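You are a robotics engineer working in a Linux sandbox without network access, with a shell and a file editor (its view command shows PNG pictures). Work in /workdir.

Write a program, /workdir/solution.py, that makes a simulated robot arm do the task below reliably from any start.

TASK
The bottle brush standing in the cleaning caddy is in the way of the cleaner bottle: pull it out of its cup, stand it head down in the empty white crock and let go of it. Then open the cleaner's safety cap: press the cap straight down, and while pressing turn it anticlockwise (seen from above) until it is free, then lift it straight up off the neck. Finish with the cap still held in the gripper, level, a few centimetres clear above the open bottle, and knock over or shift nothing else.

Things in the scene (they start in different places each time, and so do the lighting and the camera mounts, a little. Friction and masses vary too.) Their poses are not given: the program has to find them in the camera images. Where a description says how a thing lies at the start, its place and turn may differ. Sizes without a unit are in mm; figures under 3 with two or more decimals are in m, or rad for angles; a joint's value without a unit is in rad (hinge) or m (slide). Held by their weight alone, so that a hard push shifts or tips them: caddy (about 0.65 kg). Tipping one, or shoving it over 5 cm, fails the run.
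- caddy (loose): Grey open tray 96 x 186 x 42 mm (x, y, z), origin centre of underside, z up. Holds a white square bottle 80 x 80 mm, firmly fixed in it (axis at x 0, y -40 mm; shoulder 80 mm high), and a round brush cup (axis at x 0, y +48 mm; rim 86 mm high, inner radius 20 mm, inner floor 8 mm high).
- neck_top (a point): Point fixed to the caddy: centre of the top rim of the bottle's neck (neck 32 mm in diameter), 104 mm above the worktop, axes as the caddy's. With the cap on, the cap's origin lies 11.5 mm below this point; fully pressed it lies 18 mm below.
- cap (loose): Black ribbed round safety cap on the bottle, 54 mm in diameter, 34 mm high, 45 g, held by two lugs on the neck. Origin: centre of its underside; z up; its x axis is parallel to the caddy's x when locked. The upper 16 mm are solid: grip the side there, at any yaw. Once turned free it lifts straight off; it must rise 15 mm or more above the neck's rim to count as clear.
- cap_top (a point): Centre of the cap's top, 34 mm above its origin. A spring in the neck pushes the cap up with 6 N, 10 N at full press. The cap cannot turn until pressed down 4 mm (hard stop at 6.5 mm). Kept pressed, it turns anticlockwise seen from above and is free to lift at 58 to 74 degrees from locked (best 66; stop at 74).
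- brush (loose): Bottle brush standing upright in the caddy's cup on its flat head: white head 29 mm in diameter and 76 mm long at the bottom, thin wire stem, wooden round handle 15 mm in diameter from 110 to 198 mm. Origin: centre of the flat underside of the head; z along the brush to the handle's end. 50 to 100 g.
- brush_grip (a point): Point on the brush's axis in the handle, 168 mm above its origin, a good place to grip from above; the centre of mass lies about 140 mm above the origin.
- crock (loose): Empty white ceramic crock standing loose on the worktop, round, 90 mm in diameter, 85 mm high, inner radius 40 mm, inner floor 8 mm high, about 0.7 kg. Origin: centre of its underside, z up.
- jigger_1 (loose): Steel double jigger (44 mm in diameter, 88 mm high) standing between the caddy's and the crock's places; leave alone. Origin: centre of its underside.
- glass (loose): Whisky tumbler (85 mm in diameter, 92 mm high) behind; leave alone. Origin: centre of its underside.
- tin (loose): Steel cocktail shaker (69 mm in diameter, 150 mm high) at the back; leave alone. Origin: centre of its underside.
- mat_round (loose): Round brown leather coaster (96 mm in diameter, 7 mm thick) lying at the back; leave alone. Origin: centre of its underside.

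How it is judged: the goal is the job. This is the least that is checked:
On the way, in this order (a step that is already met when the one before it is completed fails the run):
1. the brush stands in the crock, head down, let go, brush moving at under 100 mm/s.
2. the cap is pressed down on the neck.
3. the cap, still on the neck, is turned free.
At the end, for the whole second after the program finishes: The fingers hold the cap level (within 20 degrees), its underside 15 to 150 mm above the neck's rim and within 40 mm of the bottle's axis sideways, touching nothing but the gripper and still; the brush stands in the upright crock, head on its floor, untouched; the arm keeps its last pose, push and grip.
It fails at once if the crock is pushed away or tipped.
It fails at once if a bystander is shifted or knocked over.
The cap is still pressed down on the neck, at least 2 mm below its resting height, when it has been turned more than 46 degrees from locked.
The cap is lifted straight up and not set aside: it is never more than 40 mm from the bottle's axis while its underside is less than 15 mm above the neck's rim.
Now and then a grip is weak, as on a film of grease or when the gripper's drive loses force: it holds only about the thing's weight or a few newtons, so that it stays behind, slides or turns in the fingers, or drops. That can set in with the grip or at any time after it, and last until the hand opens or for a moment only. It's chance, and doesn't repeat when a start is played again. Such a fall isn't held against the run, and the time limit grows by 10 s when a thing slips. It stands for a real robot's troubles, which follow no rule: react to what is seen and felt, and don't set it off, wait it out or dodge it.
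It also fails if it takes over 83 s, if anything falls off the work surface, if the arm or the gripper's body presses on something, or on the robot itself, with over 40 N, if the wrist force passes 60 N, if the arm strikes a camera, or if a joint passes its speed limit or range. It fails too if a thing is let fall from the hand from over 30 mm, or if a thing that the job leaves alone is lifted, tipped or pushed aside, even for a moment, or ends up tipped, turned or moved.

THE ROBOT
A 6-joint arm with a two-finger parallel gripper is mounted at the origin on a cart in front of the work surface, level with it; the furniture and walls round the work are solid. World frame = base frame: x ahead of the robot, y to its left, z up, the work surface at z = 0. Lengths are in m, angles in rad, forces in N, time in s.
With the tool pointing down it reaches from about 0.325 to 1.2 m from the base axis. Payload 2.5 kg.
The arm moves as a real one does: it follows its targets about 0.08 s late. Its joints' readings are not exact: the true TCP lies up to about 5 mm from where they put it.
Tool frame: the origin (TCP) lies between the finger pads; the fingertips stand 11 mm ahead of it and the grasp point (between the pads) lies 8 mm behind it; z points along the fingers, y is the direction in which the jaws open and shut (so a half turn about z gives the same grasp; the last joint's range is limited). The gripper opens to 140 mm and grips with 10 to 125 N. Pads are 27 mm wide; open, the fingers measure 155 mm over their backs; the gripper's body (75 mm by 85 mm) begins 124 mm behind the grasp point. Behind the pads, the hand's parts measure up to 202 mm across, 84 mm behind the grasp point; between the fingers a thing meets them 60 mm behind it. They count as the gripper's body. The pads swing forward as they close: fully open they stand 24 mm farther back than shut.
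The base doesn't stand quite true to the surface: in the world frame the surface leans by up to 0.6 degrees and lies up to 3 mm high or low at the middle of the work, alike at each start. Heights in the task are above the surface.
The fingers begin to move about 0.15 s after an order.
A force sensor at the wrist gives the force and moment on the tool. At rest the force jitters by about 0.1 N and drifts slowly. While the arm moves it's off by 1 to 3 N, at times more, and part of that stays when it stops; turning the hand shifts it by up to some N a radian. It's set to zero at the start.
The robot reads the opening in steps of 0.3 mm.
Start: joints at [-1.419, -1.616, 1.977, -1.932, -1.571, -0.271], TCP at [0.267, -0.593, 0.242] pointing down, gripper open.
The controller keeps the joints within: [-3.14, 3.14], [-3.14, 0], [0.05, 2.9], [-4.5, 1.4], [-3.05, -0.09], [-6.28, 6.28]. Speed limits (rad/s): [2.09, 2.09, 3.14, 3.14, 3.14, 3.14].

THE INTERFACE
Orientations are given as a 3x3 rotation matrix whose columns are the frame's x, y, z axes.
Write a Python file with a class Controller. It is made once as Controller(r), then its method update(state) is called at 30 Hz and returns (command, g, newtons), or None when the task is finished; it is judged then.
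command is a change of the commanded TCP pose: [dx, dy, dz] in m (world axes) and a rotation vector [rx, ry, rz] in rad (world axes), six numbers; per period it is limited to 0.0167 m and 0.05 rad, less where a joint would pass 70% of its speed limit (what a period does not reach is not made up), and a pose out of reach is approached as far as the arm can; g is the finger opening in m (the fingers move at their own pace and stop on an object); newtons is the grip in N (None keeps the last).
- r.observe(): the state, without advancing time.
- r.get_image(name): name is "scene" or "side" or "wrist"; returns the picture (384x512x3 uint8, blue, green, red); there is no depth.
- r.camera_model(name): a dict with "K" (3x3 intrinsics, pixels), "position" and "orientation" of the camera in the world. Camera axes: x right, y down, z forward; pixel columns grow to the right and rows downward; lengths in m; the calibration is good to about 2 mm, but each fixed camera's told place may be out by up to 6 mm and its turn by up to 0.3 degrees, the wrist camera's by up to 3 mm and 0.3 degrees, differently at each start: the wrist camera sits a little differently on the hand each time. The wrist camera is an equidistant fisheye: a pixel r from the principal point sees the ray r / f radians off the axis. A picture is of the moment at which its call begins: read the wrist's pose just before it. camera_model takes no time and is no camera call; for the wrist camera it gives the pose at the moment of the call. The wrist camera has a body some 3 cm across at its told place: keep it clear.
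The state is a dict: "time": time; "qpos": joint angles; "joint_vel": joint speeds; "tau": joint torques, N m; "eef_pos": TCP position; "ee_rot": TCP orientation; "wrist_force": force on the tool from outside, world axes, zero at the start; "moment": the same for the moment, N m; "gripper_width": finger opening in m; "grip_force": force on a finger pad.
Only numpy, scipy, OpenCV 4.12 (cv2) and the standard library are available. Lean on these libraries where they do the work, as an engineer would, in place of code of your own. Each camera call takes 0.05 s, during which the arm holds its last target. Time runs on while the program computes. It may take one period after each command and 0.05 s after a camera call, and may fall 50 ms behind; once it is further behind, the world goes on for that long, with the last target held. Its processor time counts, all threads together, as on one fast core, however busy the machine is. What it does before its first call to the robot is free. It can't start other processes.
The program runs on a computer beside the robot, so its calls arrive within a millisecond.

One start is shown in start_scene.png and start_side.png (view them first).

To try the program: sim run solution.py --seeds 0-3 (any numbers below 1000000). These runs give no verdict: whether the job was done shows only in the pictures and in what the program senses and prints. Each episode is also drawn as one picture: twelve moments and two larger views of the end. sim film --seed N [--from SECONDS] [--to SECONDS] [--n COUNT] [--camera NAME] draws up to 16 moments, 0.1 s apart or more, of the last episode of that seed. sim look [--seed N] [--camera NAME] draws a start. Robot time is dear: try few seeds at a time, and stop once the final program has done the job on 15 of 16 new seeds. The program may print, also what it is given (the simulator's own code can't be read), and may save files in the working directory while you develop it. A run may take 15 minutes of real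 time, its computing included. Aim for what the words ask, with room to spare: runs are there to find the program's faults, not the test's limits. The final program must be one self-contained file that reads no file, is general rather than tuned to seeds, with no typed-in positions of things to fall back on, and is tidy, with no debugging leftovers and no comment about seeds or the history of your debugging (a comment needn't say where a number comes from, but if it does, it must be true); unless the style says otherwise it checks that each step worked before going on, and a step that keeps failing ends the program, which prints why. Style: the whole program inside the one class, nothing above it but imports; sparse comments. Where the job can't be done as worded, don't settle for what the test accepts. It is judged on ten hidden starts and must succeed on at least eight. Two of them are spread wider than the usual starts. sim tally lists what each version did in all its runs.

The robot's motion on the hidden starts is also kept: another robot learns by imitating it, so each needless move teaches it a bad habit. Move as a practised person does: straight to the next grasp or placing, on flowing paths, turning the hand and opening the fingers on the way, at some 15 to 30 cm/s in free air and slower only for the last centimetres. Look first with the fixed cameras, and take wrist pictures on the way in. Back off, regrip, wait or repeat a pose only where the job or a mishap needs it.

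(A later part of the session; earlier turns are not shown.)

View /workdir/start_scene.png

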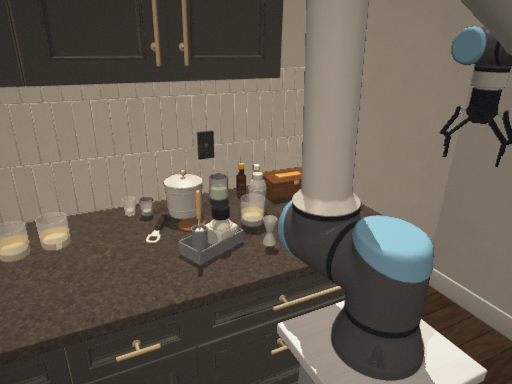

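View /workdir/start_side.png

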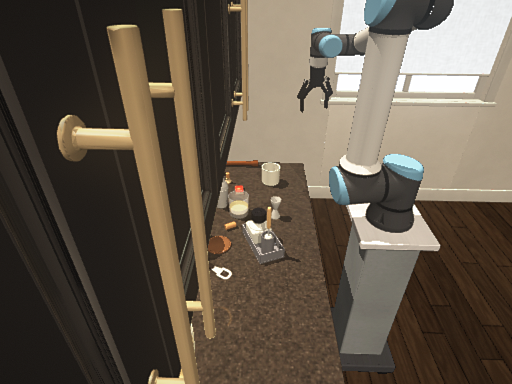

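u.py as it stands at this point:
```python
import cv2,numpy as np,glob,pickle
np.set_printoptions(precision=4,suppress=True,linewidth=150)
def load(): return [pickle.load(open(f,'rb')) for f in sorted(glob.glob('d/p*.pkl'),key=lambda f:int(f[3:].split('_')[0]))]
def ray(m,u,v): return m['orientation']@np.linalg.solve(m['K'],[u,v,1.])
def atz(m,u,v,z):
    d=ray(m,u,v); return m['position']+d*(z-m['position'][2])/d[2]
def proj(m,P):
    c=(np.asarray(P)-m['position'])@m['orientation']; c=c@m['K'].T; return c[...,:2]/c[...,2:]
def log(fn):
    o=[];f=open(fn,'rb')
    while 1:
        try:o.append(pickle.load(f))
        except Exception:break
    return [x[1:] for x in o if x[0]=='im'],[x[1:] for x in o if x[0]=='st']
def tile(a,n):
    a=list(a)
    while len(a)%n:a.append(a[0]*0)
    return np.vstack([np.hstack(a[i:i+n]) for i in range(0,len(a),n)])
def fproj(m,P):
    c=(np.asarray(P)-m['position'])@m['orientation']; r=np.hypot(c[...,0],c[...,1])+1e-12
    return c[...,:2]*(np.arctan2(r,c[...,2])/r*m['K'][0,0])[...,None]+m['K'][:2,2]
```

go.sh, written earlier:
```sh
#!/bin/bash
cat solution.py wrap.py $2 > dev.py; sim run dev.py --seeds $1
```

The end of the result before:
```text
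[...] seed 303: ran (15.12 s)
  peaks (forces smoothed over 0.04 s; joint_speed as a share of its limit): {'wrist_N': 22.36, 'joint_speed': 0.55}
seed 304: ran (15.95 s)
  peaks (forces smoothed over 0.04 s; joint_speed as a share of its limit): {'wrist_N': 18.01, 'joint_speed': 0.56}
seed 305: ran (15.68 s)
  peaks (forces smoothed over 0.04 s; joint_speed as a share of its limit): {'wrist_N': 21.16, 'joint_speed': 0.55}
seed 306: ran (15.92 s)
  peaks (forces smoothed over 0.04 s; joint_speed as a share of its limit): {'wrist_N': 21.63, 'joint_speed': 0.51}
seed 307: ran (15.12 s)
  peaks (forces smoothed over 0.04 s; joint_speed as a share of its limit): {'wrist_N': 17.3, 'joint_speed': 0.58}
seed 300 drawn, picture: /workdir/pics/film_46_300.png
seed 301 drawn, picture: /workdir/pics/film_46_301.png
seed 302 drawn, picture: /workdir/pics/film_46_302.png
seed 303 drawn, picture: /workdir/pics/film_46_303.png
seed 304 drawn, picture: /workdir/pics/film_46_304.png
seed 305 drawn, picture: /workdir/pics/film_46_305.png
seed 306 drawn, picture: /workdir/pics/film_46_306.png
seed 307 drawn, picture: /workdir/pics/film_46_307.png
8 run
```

```bash
cd /workdir; cat > ends.py <<'E'
from u import *
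import sys
o=[]
for s in range(int(sys.argv[1]),int(sys.argv[2])+1):
    im=cv2.imread(sorted(glob.glob('pics/film_*_%d.png'%s))[-1])[675:]
    a=np.hstack([im[:, :600][40:340,0:600], cv2.resize(im[170:370,830:1030],(300,300),interpolation=cv2.INTER_CUBIC)])
    a=cv2.convertScaleAbs(a,alpha=1.4); cv2.putText(a,str(s),(5,290),0,.8,(0,255,0),2); o.append(a)
cv2.imwrite('d/m.png',tile(o,2))
E
python3 ends.py 300 307
```

View /workdir/d/m.png

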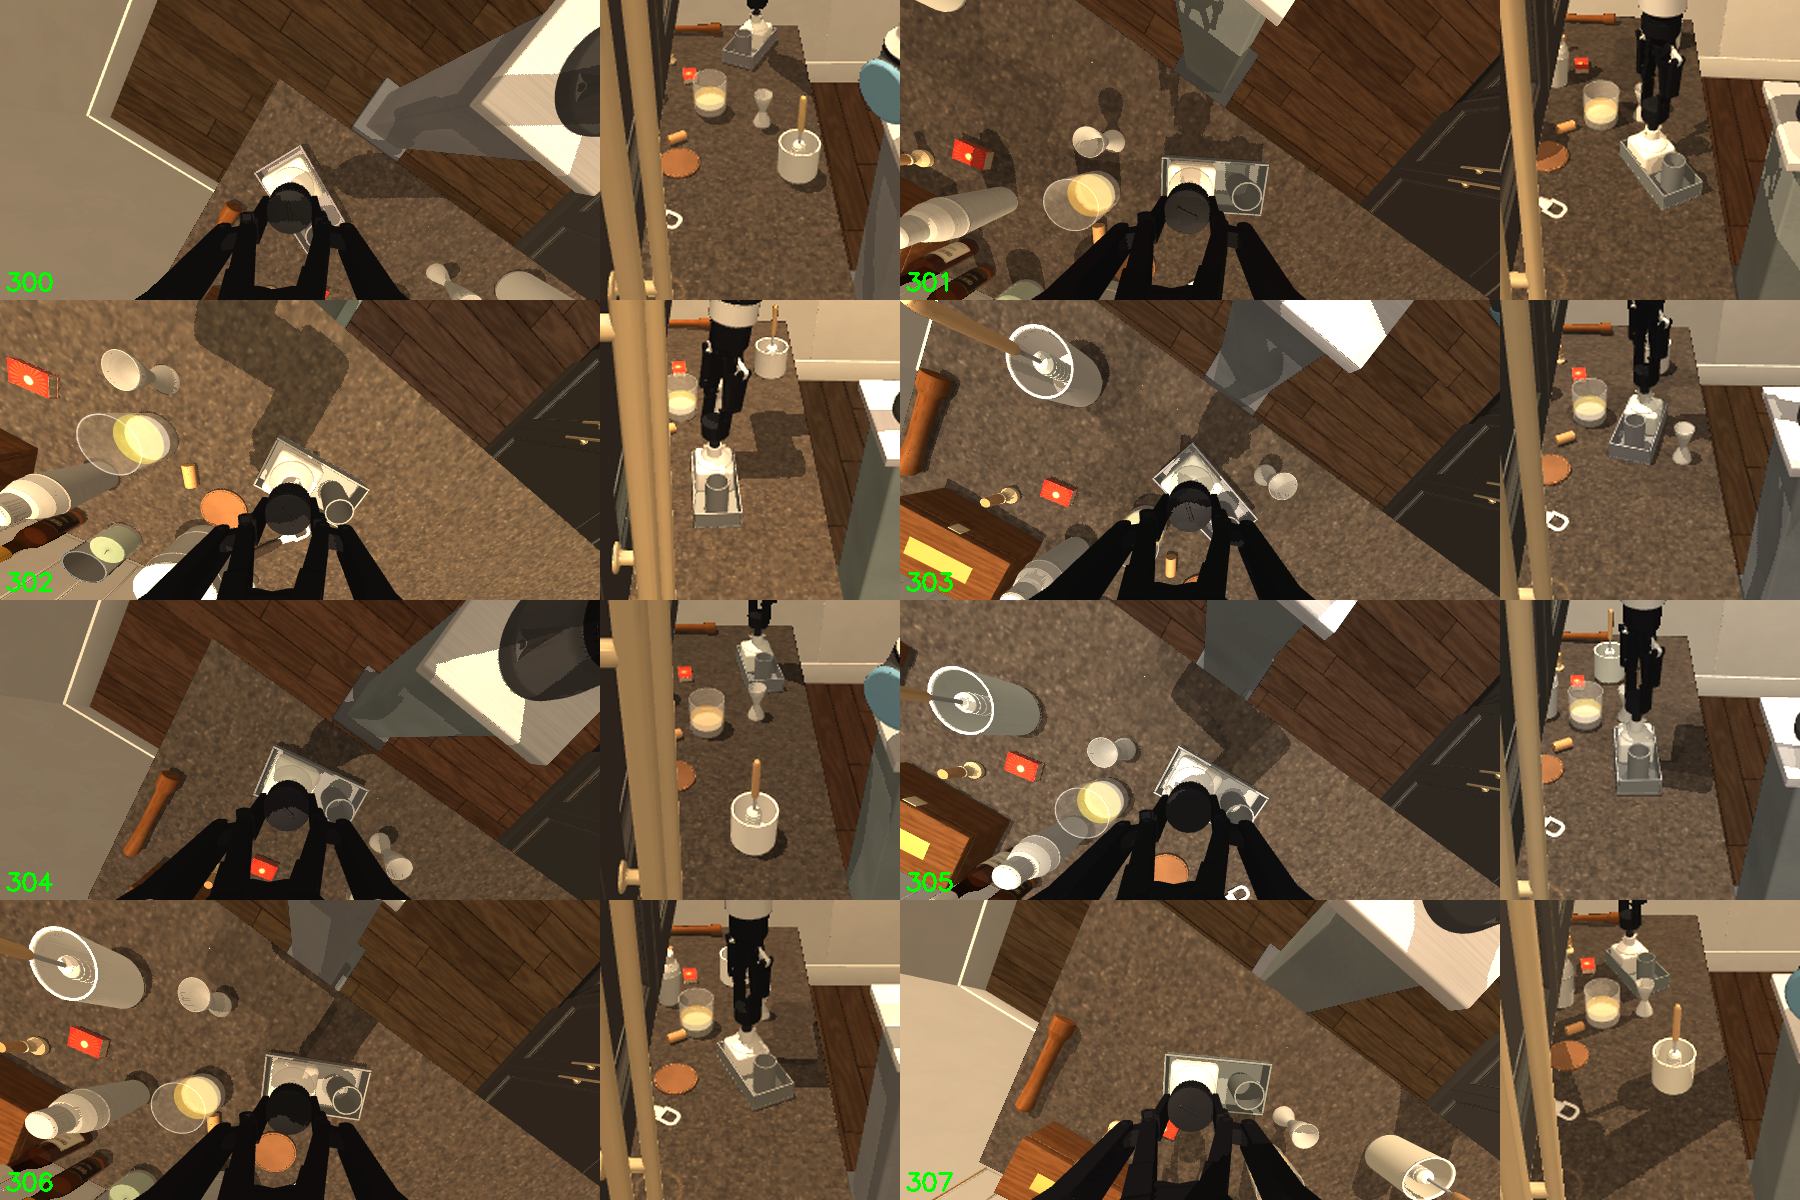

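```bash
cd /workdir; sim film --seed 301 --camera side --from 9 --to 14 --n 4; sim run solution.py --seeds 308-315 | grep -v drawn; python3 ends.py 308 315
```

View /workdir/d/m.png

```text
picture: /workdir/pics/part_0_301.png
seed 308: ran (15.12 s)
  peaks (forces smoothed over 0.04 s; joint_speed as a share of its limit): {'wrist_N': 17.98, 'joint_speed': 0.54}
seed 309: ran (16.45 s)
  peaks (forces smoothed over 0.04 s; joint_speed as a share of its limit): {'wrist_N': 20.57, 'joint_speed': 0.49}
seed 310: ran (15.02 s)
  peaks (forces smoothed over 0.04 s; joint_speed as a share of its limit): {'wrist_N': 22.66, 'joint_speed': 0.56}
seed 311: ran (14.38 s)
  peaks (forces smoothed over 0.04 s; joint_speed as a share of its limit): {'wrist_N': 17.09, 'joint_speed': 0.57}
seed 312: ran (16.57 s)
  peaks (forces smoothed over 0.04 s; joint_speed as a share of its limit): {'wrist_N': 31.96, 'joint_speed': 0.58}
  printed:
    2.6 s: the brush's handle was not reached
seed 313: ran (14.78 s)
  peaks (forces smoothed over 0.04 s; joint_speed as a share of its limit): {'wrist_N': 22.24, 'joint_speed': 0.57}
seed 314: ran (15.68 s)
  peaks (forces smoothed over 0.04 s; joint_speed as a share of its limit): {'wrist_N': 19.57, 'joint_speed': 0.54}
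seed 315: ran (15.92 s)
  peaks (forces smoothed over 0.04 s; joint_speed as a share of its limit): {'wrist_N': 21.57, 'joint_speed': 0.53}
8 run
```

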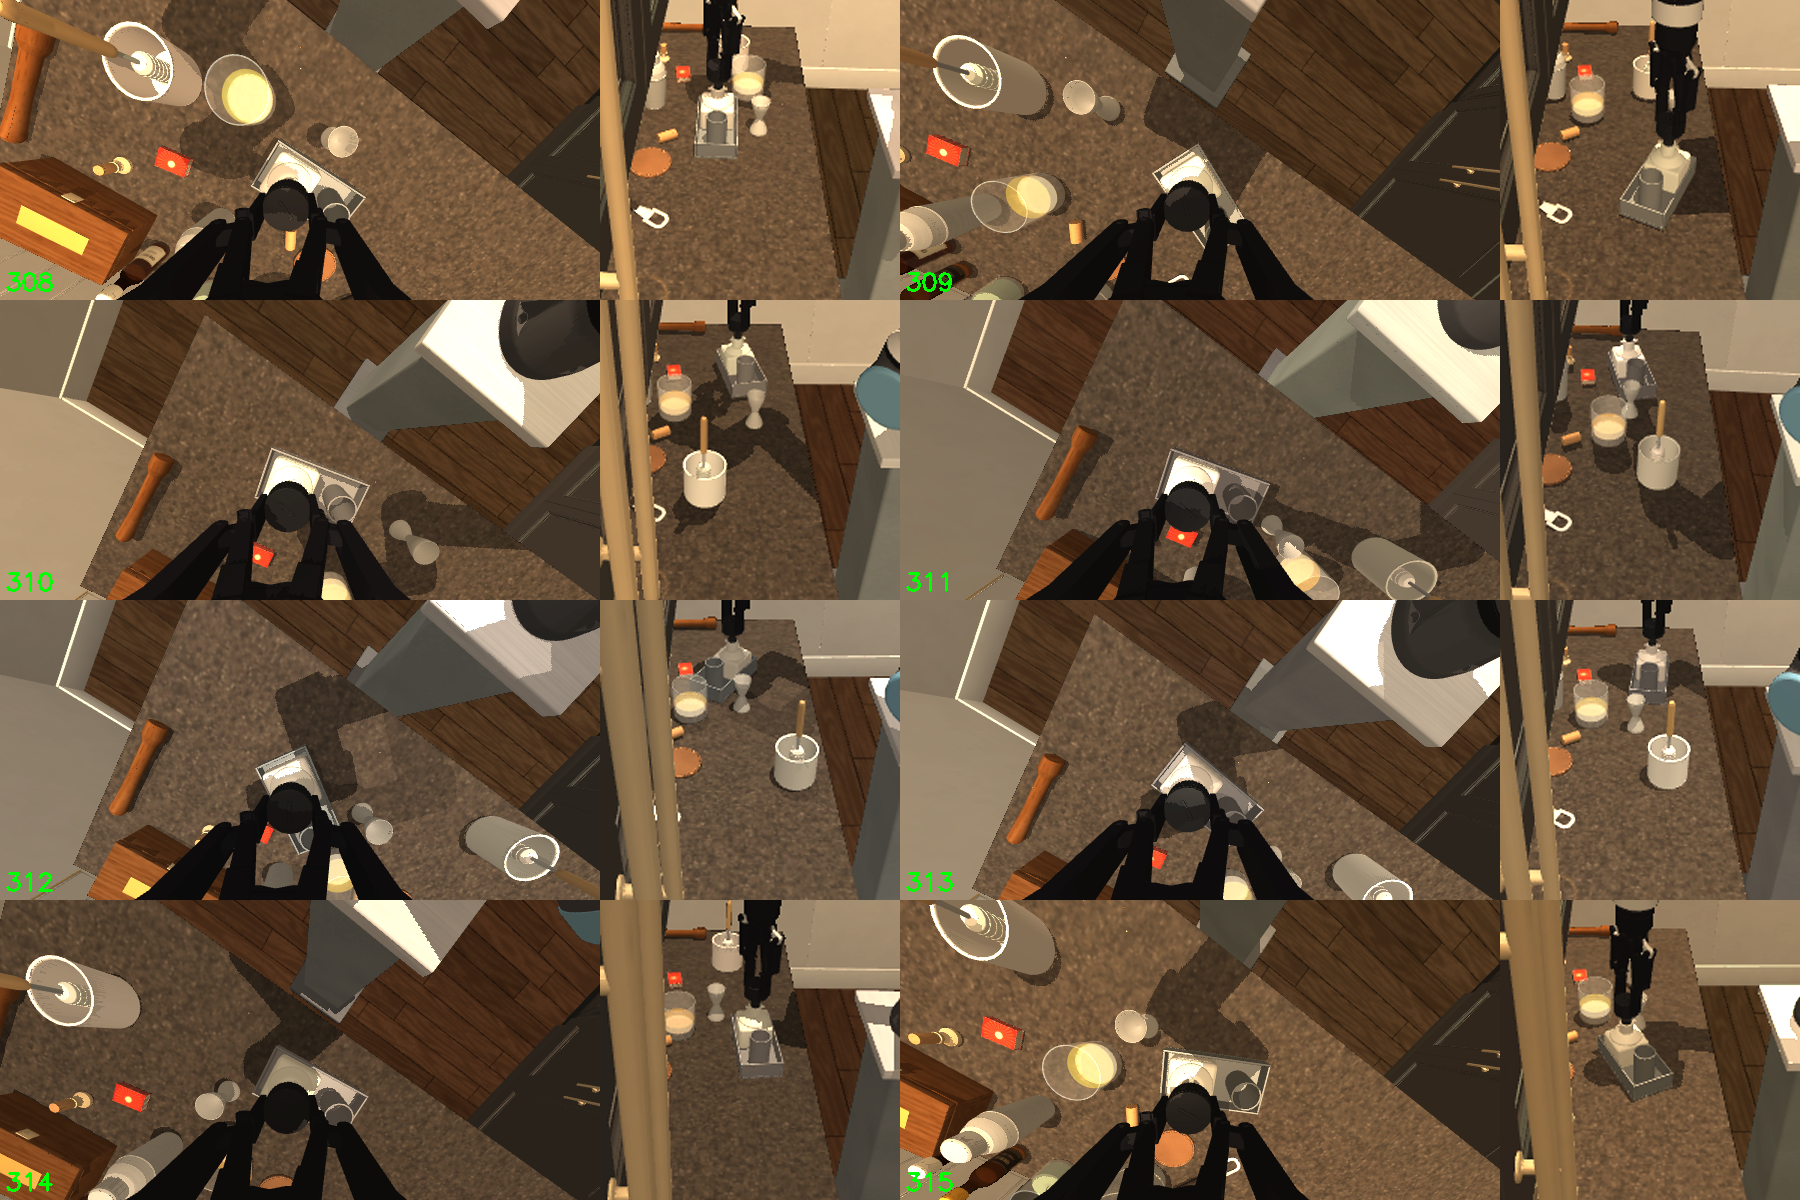

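View /workdir/pics/part_0_301.png

```bash
cd /workdir; md5sum solution.py; sim film --seed 312 --from 1.8 --to 4.8 --n 16 --camera side; cat go.sh; sim tally | tail -30; cat solution.py
```

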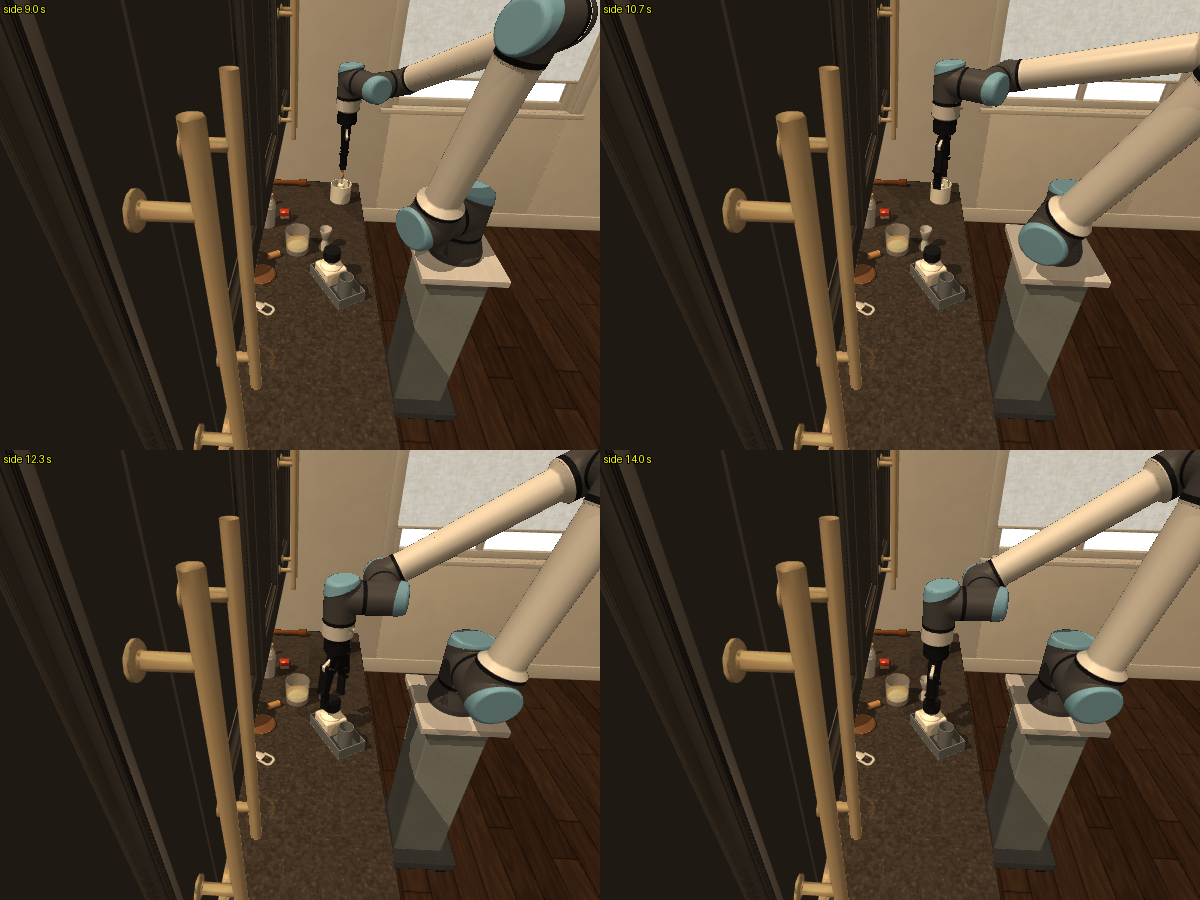

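```text
4f5d28c20cbb8c41b51b7a5702abc1fd  solution.py
picture: /workdir/pics/part_1_312.png
#!/bin/bash
cat solution.py wrap.py $2 > dev.py; sim run dev.py --seeds $1
version 1, probe.py: 2 runs, on seeds 0-1; peak wrist force 0 N, highest fall 0 mm, largest shift of a thing to be left alone 0 mm
version 2, probe.py: 10 runs, on seeds 2-11; peak wrist force 0 N, highest fall 0 mm, largest shift of a thing to be left alone 0 mm
version 3, dev.py: 2 runs, on seeds 1-2; peak wrist force 5 N, highest fall 0 mm, largest shift of a thing to be left alone 0 mm
version 4, dev.py: 2 runs, on seeds 1-2; peak wrist force 23 N, highest fall 0 mm, largest shift of a thing to be left alone 0 mm
version 5, dev.py: 3 runs, on seeds 110,190,199; peak wrist force 21 N, highest fall 0 mm, largest shift of a thing to be left alone 0 mm
version 6, dev.py: 4 runs, on seeds 3-6; peak wrist force 31 N, highest fall 22 mm, largest shift of a thing to be left alone 0 mm
version 7, dev.py: 4 runs, on seeds 7-10; peak wrist force 19 N, highest fall 139 mm, largest shift of a thing to be left alone 4 mm
version 8, dev.py: 5 runs, on seeds 9,12-15; peak wrist force 48 N, highest fall 139 mm, largest shift of a thing to be left alone 27 mm
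version 9, dev.py: 1 runs, on seeds 9; peak wrist force 23 N, highest fall 264 mm, largest shift of a thing to be left alone 2 mm
version 10, dev.py: 3 runs, on seeds 9,16-17; peak wrist force 27 N, highest fall 177 mm, largest shift of a thing to be left alone 3 mm
version 11, dev.py: 2 runs, on seeds 17-18; peak wrist force 28 N, highest fall 384 mm, largest shift of a thing to be left alone 9 mm
version 12, solution.py as it stands: 16 runs, on seeds 300-315; peak wrist force 32 N, highest fall 0 mm, largest shift of a thing to be left alone 0 mm
import cv2
import numpy as np
from scipy.spatial.transform import Rotation


class Controller:
    """Moves the brush to the crock, then presses, turns and lifts the cap.

    The job is a generator that yields one command per period. The hand's attitude is kept as
    (roll, lean, yaw); at yaw -pi the wrist camera is on the robot's side of the hand.
    """

    DT = 1 / 30
    UP = np.array([0.0, 0.0, 1.0])
    JOINT_SPEED = np.array([2.09, 2.09, 3.14, 3.14, 3.14, 3.14])
    # How far out (x) an upright wrist may go, along y, before it nears the wall cabinet or its handles.
    HEADROOM = ((-0.26, -0.19, 0.08, 0.13), (0.7, 0.535, 0.535, 0.505))
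    TURNING_X = 0.44

    # Profiles as (radius, height above the thing's foot); the cap's foot is on the worktop.
    HANDLE = ((0.004, 0.110), (0.0075, 0.115), (0.0075, 0.191), (0.004, 0.198))
    CAP = ((0.0264, 0.0925), (0.0264, 0.1265))
    CROCK = ((0.045, 0.0), (0.045, 0.085))
    FLOOR = 0.008
    MIDDLE = 0.154  # of the handle
    BRUSH_GRIP = 0.160
    CAP_GRIP = 0.113
    CARRY = 0.144
    FREE_TURN, STOP_TURN = np.radians([66, 74])

    def __init__(self, r):
        cv2.setNumThreads(0)
        self.r = r
        self.state = r.observe()
        self.pos = np.array(self.state["eef_pos"])
        self.rot = Rotation.from_matrix(self.state["ee_rot"])
        self.angles = self.attitude(self.rot.as_matrix())
        self.velocity = np.zeros(3)
        self.opening, self.grip = 0.14, 20.0
        self.mount = np.zeros(3)
        self.at, self.cov, self.seen = {}, {}, set()
        self.axis = self.UP
        self.hold, self.views = None, []
        self.random = np.random.default_rng(0)
        self.job = self.run()

    def update(self, state):
        self.state = state
        try:
            return next(self.job, None)
        except RuntimeError as reason:
            print(f"Stopped: {reason}")
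            return None

    # The job

    def run(self):
        self.survey(self.look("side"))
        self.calibrate(self.look())
        yield from self.stow_brush()
        yield from self.open_cap()

    def note(self, text):
        print(f"{self.state['time']:.1f} s: {text}")

    def stow_brush(self):
        for attempt in range(5):
            if attempt:
                yield from self.find_brush()
                if self.brush_stands():
                    return
            reach = self.reach_found_brush() if attempt else self.reach_brush()
            if (yield from reach) and (yield from self.grip_brush()):
                yield from self.carry_brush()
                if (yield from self.leave_brush()):
                    return
        raise RuntimeError("the brush could not be stood in the crock")

    def reach_brush(self):
        grip = self.at["brush"] + self.BRUSH_GRIP * self.UP
        self.opening = 0.07
        event = yield from self.glide(
            [*self.round_base(grip + 0.095 * self.UP), grip], self.facing(np.linspace(grip, self.at["crock"], 12)),
            radius=0.085, aim=lambda: self.at["brush"], shots=(0.095, 0.045),
            inspect=lambda view: self.track(view, "brush", "cap", "crock"))
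        if event or "brush" not in self.seen:
            self.note("the brush's handle was not reached")
            return False
        return True

    def reach_found_brush(self):
        """Goes to a brush that stands, leans or lies wherever a mishap left it."""
        if self.axis[2] > 0.98:
            self.axis = self.unit(self.axis * [1, 0, 1])  # the closing jaws right it sideways
            grip = self.at["brush"] + self.BRUSH_GRIP * self.axis
            near = np.linalg.norm(self.pos[:2] - grip[:2]) < 0.03
            angles = self.facing(np.linspace(grip, self.at["crock"], 12)) if near else self.facing(grip)
            self.opening = 0.08
            return not (yield from self.glide([grip] if near else [grip + 0.08 * self.UP, grip], angles))
        grip = self.at["brush"] + self.BRUSH_GRIP * self.axis
        beside = (self.at["crock"] - grip) * [1, 1, 0]
        if grip[2] < 0.06 and np.linalg.norm(beside) < 0.09 and np.linalg.norm(np.cross(beside, self.axis)) > 0.035:
            raise RuntimeError("the brush's handle lies against the crock, with no room for a finger")
        angles = self.plan_grasp(grip)
        tool = self.matrix(angles)[:, 2]
        self.opening = 0.045
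        if (yield from self.swing(grip - 0.12 * tool, angles)) or (yield from self.glide([grip - 0.06 * tool])):
            return False
        yield from self.settle()
        self.views.append(self.look())
        if self.fit_brush(self.views, *self.brush_guesses(0.005, 0.05)) < 0.7:
            return False
        grip = self.at["brush"] + self.BRUSH_GRIP * self.axis
        lying = grip[2] < 0.015
        if (yield from self.glide([grip + lying * 0.013 * self.UP], speed=0.08, limit=5.0)):
            return False
        if lying:
            yield from self.touch(0.022)
            yield from self.glide([self.pos + 0.0045 * self.UP], limit=np.inf)
        return True

    def grip_brush(self):
        if not (yield from self.close(22.0, 0.015)):
            self.note("the fingers got no firm hold of the brush")
            return False
        R = self.rot.as_matrix()
        axis = self.axis @ R
        point = (self.at["brush"] + self.BRUSH_GRIP * self.axis - self.pos) @ R * [1, 0, 1]
        self.hold = dict(point=point, length=self.BRUSH_GRIP, lean=np.arctan2(-axis[0], -axis[2]))
        return True

    def carry_brush(self):
        """Takes the brush to the crock's floor, or back into its cup if it slides on the way out."""
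        start, upright = self.pos.copy(), self.axis[2] > 0.98
        for attempt in range(4):
            angles = self.plan_placing(self.hold["lean"])[0]
            goal = self.standing_place(angles)
            above = goal + self.CARRY * self.UP
            if attempt or self.over_crock():
                above[2] = max(self.pos[2], goal[2] + (0.025 if self.over_crock() else 0.1))
            if (yield from self.right_brush(above, angles)):
                return
            corners = [np.r_[self.pos[:2], above[2]], above, goal + 0.005 * self.UP]
            first_look = self.path(corners)[1][-1] - (0.085 if upright and not attempt else 0.0)
            event = yield from self.glide(corners, angles, arrive=0.015, turn=(0.25, 0.7), limit=7.0,
                                          aim=lambda: self.standing_place(angles), watch=self.brush_lost,
                                          shots=(first_look, 0.2, 0.1),
                                          inspect=lambda view: self.inspect_carry(view, start))
            if event is None:
                yield from self.touch(0.018)
                return
            if event == "lost":
                return
            if event == "stuck":
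                slide = max(self.hold["length"] - self.BRUSH_GRIP, 0)
                if not (yield from self.glide([start + (slide + 0.003) * self.UP], arrive=0.015, limit=7.0)):
                    yield from self.touch(0.012)
                return
            if event == "bump":
                yield from self.settle()
                self.brush_moved(self.look())
                if self.over_crock() and self.head()[2] < self.at["crock"][2] + 0.025:
                    return
        raise RuntimeError("the brush keeps swinging in the fingers or catching on something")

    def right_brush(self, above, angles):
        """Brings a brush that hangs askew upright over the crock; small turns are left to the carry."""
        change = np.abs(angles - self.angles).max()
        if self.over_crock() and change > 0.05:
            return (yield from self.glide([self.pos + 0.015 * self.UP, above], angles, speed=0.1,
                                          turn=(0.15, 1.0), watch=self.brush_lost))
        if change > 0.25:
            lifted = np.r_[self.pos[:2], min(above[2], self.pos[2] + 0.11)]
            event = yield from self.glide([lifted], speed=0.2, limit=25.0, watch=self.brush_lost)
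            return event or (yield from self.swing(above, angles, self.brush_lost))

    def inspect_carry(self, view, start):
        if abs(self.angles[1]) < 0.45:
            self.track(view, "crock")
        if self.over_crock() and "crock" not in self.seen:
            raise RuntimeError("the wrist camera does not find the crock where the side camera saw it")
        lean = self.hold["lean"]
        if self.brush_moved(view):
            self.note("the brush slid in the fingers")
            if np.linalg.norm(self.pos[:2] - start[:2]) < 0.004 and not self.over_crock():
                return "stuck"
            if abs(self.hold["lean"] - lean) > 0.06:
                return "swung"

    def brush_lost(self):
        if not self.holds(0.015):
            self.note("the brush slipped out of the fingers")
            return "lost"

    def leave_brush(self):
        """Lets go, starts away, and tells whether the brush stands in the crock."""
        if self.over_crock():
            self.at["brush"] = np.r_[self.head()[:2], self.at["crock"][2] + self.FLOOR]
        placed = self.holds(0.015) and self.over_crock()
        yield from self.release(0.09)
        if not placed:
            return False
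        self.axis = self.UP
        if abs(self.angles[1]) < 0.45:
            yield from self.glide([self.pos + 0.022 * self.UP], arrive=0.17)
        else:
            yield from self.withdraw(np.r_[self.at["crock"][:2], 0.24])
        score = self.fit_brush([self.look()], *self.brush_guesses(0.004, 0.03, 300), rounds=2)
        if score < 0.55 or not self.brush_stands():
            self.note("the brush is not standing upright in the crock")
            return False
        return True

    def brush_stands(self):
        offset = self.at["brush"] - self.at["crock"]
        return self.axis[2] > 0.99 and np.linalg.norm(offset[:2]) < 0.035 and offset[2] < 0.03

    def find_brush(self):
        """Finds the brush after a mishap: where it last stood, or else from several places above."""
        yield from self.release(0.08)
        yield from self.settle()
        yield from self.wait(15)
        self.axis, self.views = self.UP, [self.look()]
        if self.fit_brush(self.views, *self.brush_guesses(0.003, 0.08)) > 0.65 and self.axis[2] > 0.98:
            return
        for name in ("cap", "crock"):
            self.expect(name, self.at[name], [0.008, 0.008, 0.002])
        here, self.views = self.pos[1], []
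        yield from self.withdraw(np.array([0.46, here, 0.3]))
        side = np.sign(self.at["crock"][1] - self.at["cap"][1])
        for x, y in ((0.46, 0), (0.54, 0.09), (0.47, 0.2), (0.55, -0.05), (0.47, -0.17)):
            spot = np.array([x, np.clip(here + side * y, -0.45, 0.45), 0.3])
            yield from self.glide([spot], self.facing(np.linspace(self.pos, spot, 5)))
            yield from self.wait(3)
            self.views = self.views[-1:] + [self.look()]
            self.track(self.views[-1], "cap", "crock")
            if len(self.views) > 1 and self.fit_brush(self.views, *self.wood_guesses(self.views[-1])) > 0.82:
                break
        else:
            raise RuntimeError("the brush cannot be found")
        if "crock" not in self.seen:
            yield from self.withdraw(np.r_[self.at["crock"][:2], 0.3])
            self.track(self.look(), "crock")

    def withdraw(self, goal):
        """Draws the open hand back along its fingers and brings it to the working attitude at the goal."""
        back = self.pos - np.clip(0.28 - self.pos[2], 0, 0.07) * self.rot.as_matrix()[:, 2]
        if np.abs(self.angles - self.facing(goal)).max() < 0.45:
            yield from self.glide([back, goal], self.facing(goal), turn=(0.5, 1.0))
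        else:
            yield from self.glide([back, back + np.clip(0.26 - back[2], 0, 0.09) * self.UP])
            yield from self.swing(goal, self.facing(goal))

    def swing(self, goal, angles, watch=None):
        """Goes to the goal with a large turn of the hand, made upright and well clear of the cabinet."""
        height = max(goal[2], 0.28)
        legs = (([self.TURNING_X, self.pos[1], height], [np.pi, 0, self.angles[2]], (0.5, 1.0)),
                ([self.TURNING_X, goal[1], height], [np.pi, 0, angles[2]], (0.0, 1.0)),
                (goal, angles, (0.0, 0.8)))
        for spot, attitude, turn in legs:
            event = yield from self.glide([np.array(spot)], np.array(attitude), speed=0.2, turn=turn, watch=watch)
            if event:
                return event
        yield from self.settle()

    def open_cap(self):
        turned, sure = 0.0, True
        for attempt in range(6):
            if attempt:
                yield from self.release(0.085)
            to_turn = self.FREE_TURN - turned if sure else self.STOP_TURN + 0.15
            to_turn = to_turn if to_turn > 0.05 else 0.0
            yield from self.reach_cap(to_turn, first=not attempt)
            rest = self.state["wrist_force"][2]
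            if not (yield from self.close(60.0, 0.054)):
                self.note("the fingers got no firm hold of the cap")
                continue
            before = self.cap_in_hand(self.look())
            if to_turn:
< truncated lines 296-649 >
...  side = np.diff(uv[hull], axis=0)
        size = np.linalg.norm(side, axis=1)
        along = np.r_[0, np.cumsum(size)]
        at = (np.arange(count) + 0.5) / count * along[-1]
        k = np.searchsorted(along, at) - 1
        points = np.stack([np.interp(at, along, c) for c in solid[hull].T], 1)
        return points, side[k, ::-1] * [1, -1] / size[k, None]

    def fingertip(self, width):
        return 0.011 - 0.024 * (width / 0.14) ** 2

    def visible(self, view, points):
        """Which points lie in the picture, above the fingertips or in the gap between them."""
        u, v = self.project(view, points).T
        tips = np.array([[0.0135, s * view["width"] / 2, self.fingertip(view["width"])] for s in (-1, 1)])
        tips = self.project(view, view["tcp"] + tips @ view["hand"].T)
        between = (u > tips[:, 0].min() + 5) & (u < tips[:, 0].max() - 5) & (v < 300)
        return (u > 6) & (u < 505) & (v > 6) & (between | (v < tips[:, 1].min() - 4))

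    def woodiness(self, view, warm, wood):
        """1 for the handle's pale wood; 0 for what is greyer or much redder."""
        warmer, browner = warm - view["usual"]["warm"], wood - view["usual"]["wood"]
        return np.clip(np.minimum(np.maximum(warmer / 0.18, browner / 0.1), (0.95 - warmer) / 0.25), 0, 1)

    def edge(self, view, kind, uv, normals, span):
        """How clearly (1 is clear) something dark, pale or wooden ends at these pixels."""
        inner, outer = uv - span * normals, uv + span * normals
        fall = (self.sample(view["light"], inner) - self.sample(view["light"], outer)) / 0.2
        if kind != "wooden":
            return fall if kind == "pale" else -fall
        warm = self.sample(view["warm"], inner)
        warmer = (warm - self.sample(view["warm"], outer)) / 0.13
        washed_out = np.clip(0.4 * warmer, 0, 0.6) * (np.abs(warm - view["usual"]["warm"] - 0.1) < 0.12)
        wooden = self.woodiness(view, warm, self.sample(view["wood"], inner))
        return np.hypot(fall / 1.5, warmer) * np.maximum(wooden, washed_out)

    def register(self, view, kind, points, normals, reach):
        """The shift, its covariance and the quality that lay an outline on the picture's edges."""
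        xy = np.linspace(-reach, reach, 2 * int(reach / 0.002) + 3)
        shifts = np.stack(np.meshgrid(xy, xy, [0.0]), -1).reshape(-1, 3)
        fall = self.edge(view, kind, self.project(view, points + shifts[:, None]), normals, 2)
        shift = shifts[np.clip(fall, -0.5, 1.2).mean(1).argmax()]
        uv, steps = self.project(view, points + shift), np.arange(-4, 4.1, 0.25)
        fall = self.edge(view, kind, uv[:, None] + steps[:, None] * normals[:, None], normals[:, None], 1)
        peak = fall.max(1)
        near = np.abs(steps - steps[fall.argmax(1), None]) < 1.6
        mass = np.clip(fall - peak[:, None] / 2, 0, None) * near + 1e-9
        error = mass @ steps / mass.sum(1)
        # The fourth unknown is the swelling of the outline by blur and glare.
        J = np.stack([((self.project(view, points + shift + d) - uv) * normals).sum(1) / 0.001
                      for d in 0.001 * np.eye(3)] + [np.ones(len(uv))], 1)
        weight = strength = np.clip(peak, 0, 1) ** 2
        for _ in range(5):
            H = J.T * weight @ J + np.diag([2e3, 2e3, 2e4, 4])
            fit = np.linalg.solve(H, J.T * weight @ error)
            weight = strength / (1 + ((error - J @ fit) / 0.7) ** 2)
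        return shift + fit[:3], 4 * np.linalg.inv(H)[:3, :3], weight.mean()

    def calibrate(self, view):
        """Corrects the wrist camera's place on the hand from the outline of the finger pads."""
        tip, half = self.fingertip(view["width"]), view["width"] / 2
        points, normals = [], []
        for side in (-1, 1):
            pad = np.array([[x, side * y, z] for x in (-0.0135, 0.0135) for y in (half, half + 0.0075)
                            for z in (tip, tip - 0.04)])
            p, n = self.outline(view, view["tcp"] + pad @ view["hand"].T, 60)
            front = (p - view["tcp"]) @ view["hand"][:, 2] > tip - 0.02
            points.append(p[front])
            normals.append(n[front])
        shift, _, quality = self.register(view, "dark", np.vstack(points), np.vstack(normals), 0.006)
        if quality > 0.5:
            self.mount = -shift @ view["hand"]

    def survey(self, view):
        """Finds the brush, the cap and the crock roughly, by trying each all over the worktop."""
        grid = self.worktop(0.004, 0.008)
        towards = self.unit((view["eye"] - grid.mean(0)) * [1, 1, 0])
        frame = np.array([np.cross(towards, self.UP), towards, self.UP])
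        camera = view["R"] @ view["K"].T
        feet = ((grid - view["eye"]) @ camera).astype(np.float32)
        light, warm = 2 * cv2.log(view["light"]), view["warm"]

        def probe(image, offsets):
            c = feet[:, None] + (np.array(offsets) @ frame @ camera).astype(np.float32)
            return self.sample(image, c[..., :2] / c[..., 2:])

        def contour(radius, low, high, count):
            arc = np.linspace(0.3, np.pi - 0.3, count)
            return ([(radius * np.cos(t), -radius * np.sin(t), high) for t in arc]
                    + [(s * radius, 0, z) for s in (-1, 1) for z in np.linspace(low, high, 4)]
                    + [(radius * np.cos(t), radius * np.sin(t), low) for t in arc])

        left, handle, right = (probe(warm, [(x, 0, z) for z in np.linspace(0.126, 0.198, 6)])
                               for x in (-0.015, 0, 0.015))
        ends = probe(warm, [(0, 0, 0.106), (0, 0, 0.216)])
        brush = 2 * np.tanh((handle - np.maximum(left, right)) / 0.3).mean(1)
        brush += np.tanh((handle.mean(1, keepdims=True) - ends) / 0.3).mean(1)

        inside = contour(0.02, 0.098, 0.123, 4)
        bottle = probe(light, [(x, y, z) for x in (-0.025, 0, 0.025) for y, z in ((0.03, 0.078), (0.04, 0.06))])
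        cap = 2 * np.tanh((np.sort(bottle)[:, 2:].mean(1) - np.sort(probe(light, inside))[:, 4:13].mean(1)) / 1.5)
        around = probe(warm, contour(0.034, 0.088, 0.13, 4)[:12]).mean(1)
        cap += 0.5 * np.tanh((around - np.median(probe(warm, inside), 1)) / 0.2)

        # The crock is paler and cooler than the worktop all over; the glass only up to its drink.
        inside, outside = contour(0.039, 0.004, 0.082, 7), contour(0.053, -0.004, 0.09, 7)
        edge = np.clip((probe(light, inside) - probe(light, outside)) / 0.6, 0, 1)
        edge += np.clip((probe(warm, outside) - probe(warm, inside)) / 0.12, 0, 1)
        wall = [(x, 0.036, z) for z in (0.012, 0.03, 0.055, 0.07, 0.11) for x in (-0.024, -0.008, 0.008, 0.024)]
        shade, tint = (probe(image, wall).reshape(-1, 5, 4) for image in (light, warm))
        crock = 0.6 * edge.mean(1) + 0.4 * edge[:, 7:].mean(1)
        crock -= np.median(np.ptp(shade[:, :4], axis=1) + 4 * np.ptp(tint, axis=1), 1) * 0.7
        crock += np.median(np.clip(5 * (view["usual"]["warm"] - tint.max(1)), -0.6, 0.6), 1)

        def distance(k):
            return np.linalg.norm(grid - grid[k], axis=1)

        pairs = {b: brush[b] + cap - ((distance(b) - 0.088) / 0.04) ** 2 for b in np.argsort(-brush)[:20]}
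        b = max(pairs, key=lambda k: pairs[k].max())
        c = pairs[b].argmax()
        k = np.where(np.minimum(distance(b), distance(c)) > 0.12, crock, -1).argmax()
        if pairs[b][c] < 2.0 or crock[k] < 1.0:
            raise RuntimeError("the side camera does not show the caddy and the crock")
        self.expect("brush", grid[b] + self.FLOOR * self.UP, [0.012, 0.02, 0.004])
        self.expect("cap", grid[c], [0.012, 0.02, 0.004])
        self.expect("crock", grid[k], [0.012, 0.02, 0.004])

    def expect(self, name, foot, spread):
        self.at[name], self.cov[name] = foot, np.diag(np.square(spread))
        self.seen.discard(name)

    def measure(self, view, name, foot, reach):
        profile, kind = dict(brush=(self.HANDLE, "wooden"), cap=(self.CAP, "dark"), crock=(self.CROCK, "pale"))[name]
        points, normals = self.outline(view, self.solid(profile, foot))
        shown = self.visible(view, points)
        if shown.mean() < 0.45:
            return None, None, 0.0
        return self.register(view, kind, points[shown], normals[shown], reach)

    def track(self, view, *names):
        """Refines the things' places with a wrist picture (a Kalman update)."""
        for name in names:
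            prior = self.cov[name] + np.diag([1e-6, 1e-6, 0])
            reach = np.clip(2.5 * np.sqrt(prior[:2, :2].trace()), 0.008, 0.036)
            shift, noise, quality = self.measure(view, name, self.at[name], reach)
            if quality > 0.4:
                gain = prior @ np.linalg.inv(prior + noise)
                self.at[name], self.cov[name] = self.at[name] + gain @ shift, prior - gain @ prior
                self.seen.add(name)

    def cap_in_hand(self, view):
        """Where the held cap's top lies in the wrist picture."""
        foot = view["tcp"] - self.CAP_GRIP * self.UP
        shift, _, quality = self.measure(view, "cap", foot, 0.01)
        return self.project(view, foot + shift + self.CAP[1][1] * self.UP) if quality > 0.35 else None

    def brush_score(self, view, foot, axis, span=2.0):
        """How well each pose of the brush shows a wooden handle and a white head: about 1 at best."""
        heights = np.r_[np.linspace(0.1175, 0.1905, 5), 0.015, 0.04, 0.062]
        centres = foot[:, None] + heights[:, None] * axis[:, None]
        uv = self.project(view, centres)
        scale = view["K"][0, 0] / np.linalg.norm(centres - view["eye"], axis=-1)
        along = self.unit(uv[:, 4] - uv[:, 0])

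        def outline(kind, radius, stations, degrees):
            angle = np.radians(degrees)[:, None]
            normals = np.cos(angle) * along[:, None] + np.sin(angle) * (along[:, ::-1] * [-1, 1])[:, None]
            points = uv[:, stations] + radius * scale[:, stations, None] * normals
            return np.tanh(self.edge(view, kind, points, normals, span).clip(0) / 1.5)

        handle = outline("wooden", 0.0075, np.r_[0:5, 0:5, 0, 0, 0, 4, 4, 4],
                         [90] * 5 + [-90] * 5 + [145, 180, 215, -35, 0, 35])
        ends = np.minimum(handle[:, 10:13].mean(1), handle[:, 13:].mean(1))
        head = outline("pale", 0.0145, np.r_[5:8, 5:8], [90] * 3 + [-90] * 3).reshape(-1, 2, 3).min(1).mean(1)
        cool = np.clip((view["usual"]["warm"] - self.sample(view["warm"], uv[:, 5:])) / 0.15, 0, 1)
        pale = np.clip((self.sample(view["light"], uv[:, 5:]) / view["usual"]["light"] - 0.9) / 0.2, 0, 1)
        inside = (np.abs(uv[:, :5] - [256, 192]) < [256, 192]).all((1, 2))
        return inside * (0.62 * handle.mean(1) + 0.1 * ends + 0.2 * (cool * pale).mean(1) + 0.15 * head)

    def brush_moved(self, view):
        """Looks whether the held brush has slid or swung in the fingers, and takes note if so."""
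        slide, swing = (a.ravel() for a in np.meshgrid(np.arange(-4, 21) * 0.0025, np.radians(np.arange(-30, 31, 2))))
        foot, axis = self.brush_in_hand(slide, swing)
        score = self.brush_score(view, view["tcp"] + foot @ view["hand"].T, axis @ view["hand"].T)
        best = score.argmax()
        steady = (np.abs(slide) < 0.008) & (np.abs(swing) < 0.06)
        if score[best] < max(score[steady].max() + 0.08, 0.5):
            return False
        self.hold["length"] += slide[best]
        self.hold["lean"] += swing[best]
        return True

    def brush_guesses(self, shift, tilt, count=3000):
        """Poses scattered round the brush's last known one."""
        foot = self.at["brush"] + self.random.normal(0, shift, (count, 3)) * [1, 1, 0.5]
        return foot, self.unit(self.axis + self.random.normal(0, tilt, (count, 3)))

    def wood_guesses(self, view, count=20000):
        """Poses that put the handle's middle on some slim, wood-coloured patch; half of them lie flat."""
        wooden = (self.woodiness(view, view["warm"], view["wood"]) > 0.8).astype(np.uint8)
        wooden = cv2.morphologyEx(wooden, cv2.MORPH_OPEN, np.ones((3, 3), np.uint8))
        rows, columns = np.nonzero(cv2.morphologyEx(wooden, cv2.MORPH_TOPHAT, np.ones((17, 17), np.uint8)))
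        if not len(rows):
            return self.brush_guesses(0.05, 0.5)
        pick = self.random.integers(len(rows), size=10 * count)
        rays = self.rays(view, np.c_[columns[pick], rows[pick]])
        flat = self.random.random(len(pick)) < 0.5
        height = np.where(flat, 0.01, self.random.uniform(0.01, 0.17, len(pick)))
        middle = view["eye"] + rays * ((height - view["eye"][2]) / rays[:, 2])[:, None]
        foot_height = np.where(flat, 0.019, self.random.uniform(0.005, 0.09, len(pick)))
        rise = np.minimum((height - foot_height) / self.MIDDLE, 1)
        heading = self.random.uniform(0, 2 * np.pi, len(pick))
        axis = np.c_[np.sqrt(1 - rise ** 2)[:, None] * np.c_[np.cos(heading), np.sin(heading)], rise]
        keep = np.argsort(~self.reachable(middle), kind="stable")[:count]
        return middle[keep] - self.MIDDLE * axis[keep], axis[keep]

    def lay_flat(self, foot, axis):
        """Puts the poses that are nearly down on the worktop at rest on it, on head and handle's end."""
        middle = foot + self.MIDDLE * axis
        flat = ((middle[:, 2] < 0.035) & (foot[:, 2] < 0.05))[:, None]
        axis = np.where(flat, self.unit(axis * [1, 1, 0]) * 0.998 - 0.058 * self.UP, axis)
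        return np.where(flat, middle * [1, 1, 0] + 0.01 * self.UP, middle) - self.MIDDLE * axis, axis

    def reachable(self, p):
        return (p[:, 0] > 0.32) & (p[:, 0] < 0.68) & (np.abs(p[:, 1] - 0.05) < 0.5) & (p[:, 2] > 0)

    def fit_brush(self, views, foot, axis, rounds=9):
        """Breeds the best of the guessed poses; adopts the winner if plausible and returns its score."""
        count, anchored = min(len(foot), 3000), len(views) == 1
        for spread in np.r_[0.8 ** np.arange(rounds), 0]:
            foot, axis = self.lay_flat(foot, axis)
            score = np.mean([self.brush_score(view, foot, axis, 2 + spread) for view in views], 0)
            score *= self.reachable(foot + self.MIDDLE * axis) & (foot[:, 2] > -0.005) & (axis[:, 2] > -0.4)
            if anchored:  # one picture gives no depth, so the foot is taken to be about where it was
                score = score - 0.02 * np.square((foot - self.at["brush"]) / 0.005).sum(1)
            best = np.argsort(-score)[:max(int(0.07 * spread * count), 10)]
            parents = np.r_[best, self.random.choice(best, count)]
            jitter = self.random.normal(0, spread, (2, len(parents), 3))
            jitter[:, :len(best)] = 0
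            tilt, shift, pivot = (0.015, 0.002, 0.0) if anchored else (0.1, 0.005, self.MIDDLE)
            turned = self.unit(axis[parents] + tilt * jitter[0])
            foot, axis = foot[parents] + shift * jitter[1] + pivot * (axis[parents] - turned), turned
        if score.max() > 0.6:
            self.at["brush"], self.axis = foot[0], axis[0]
        return score.max()
```

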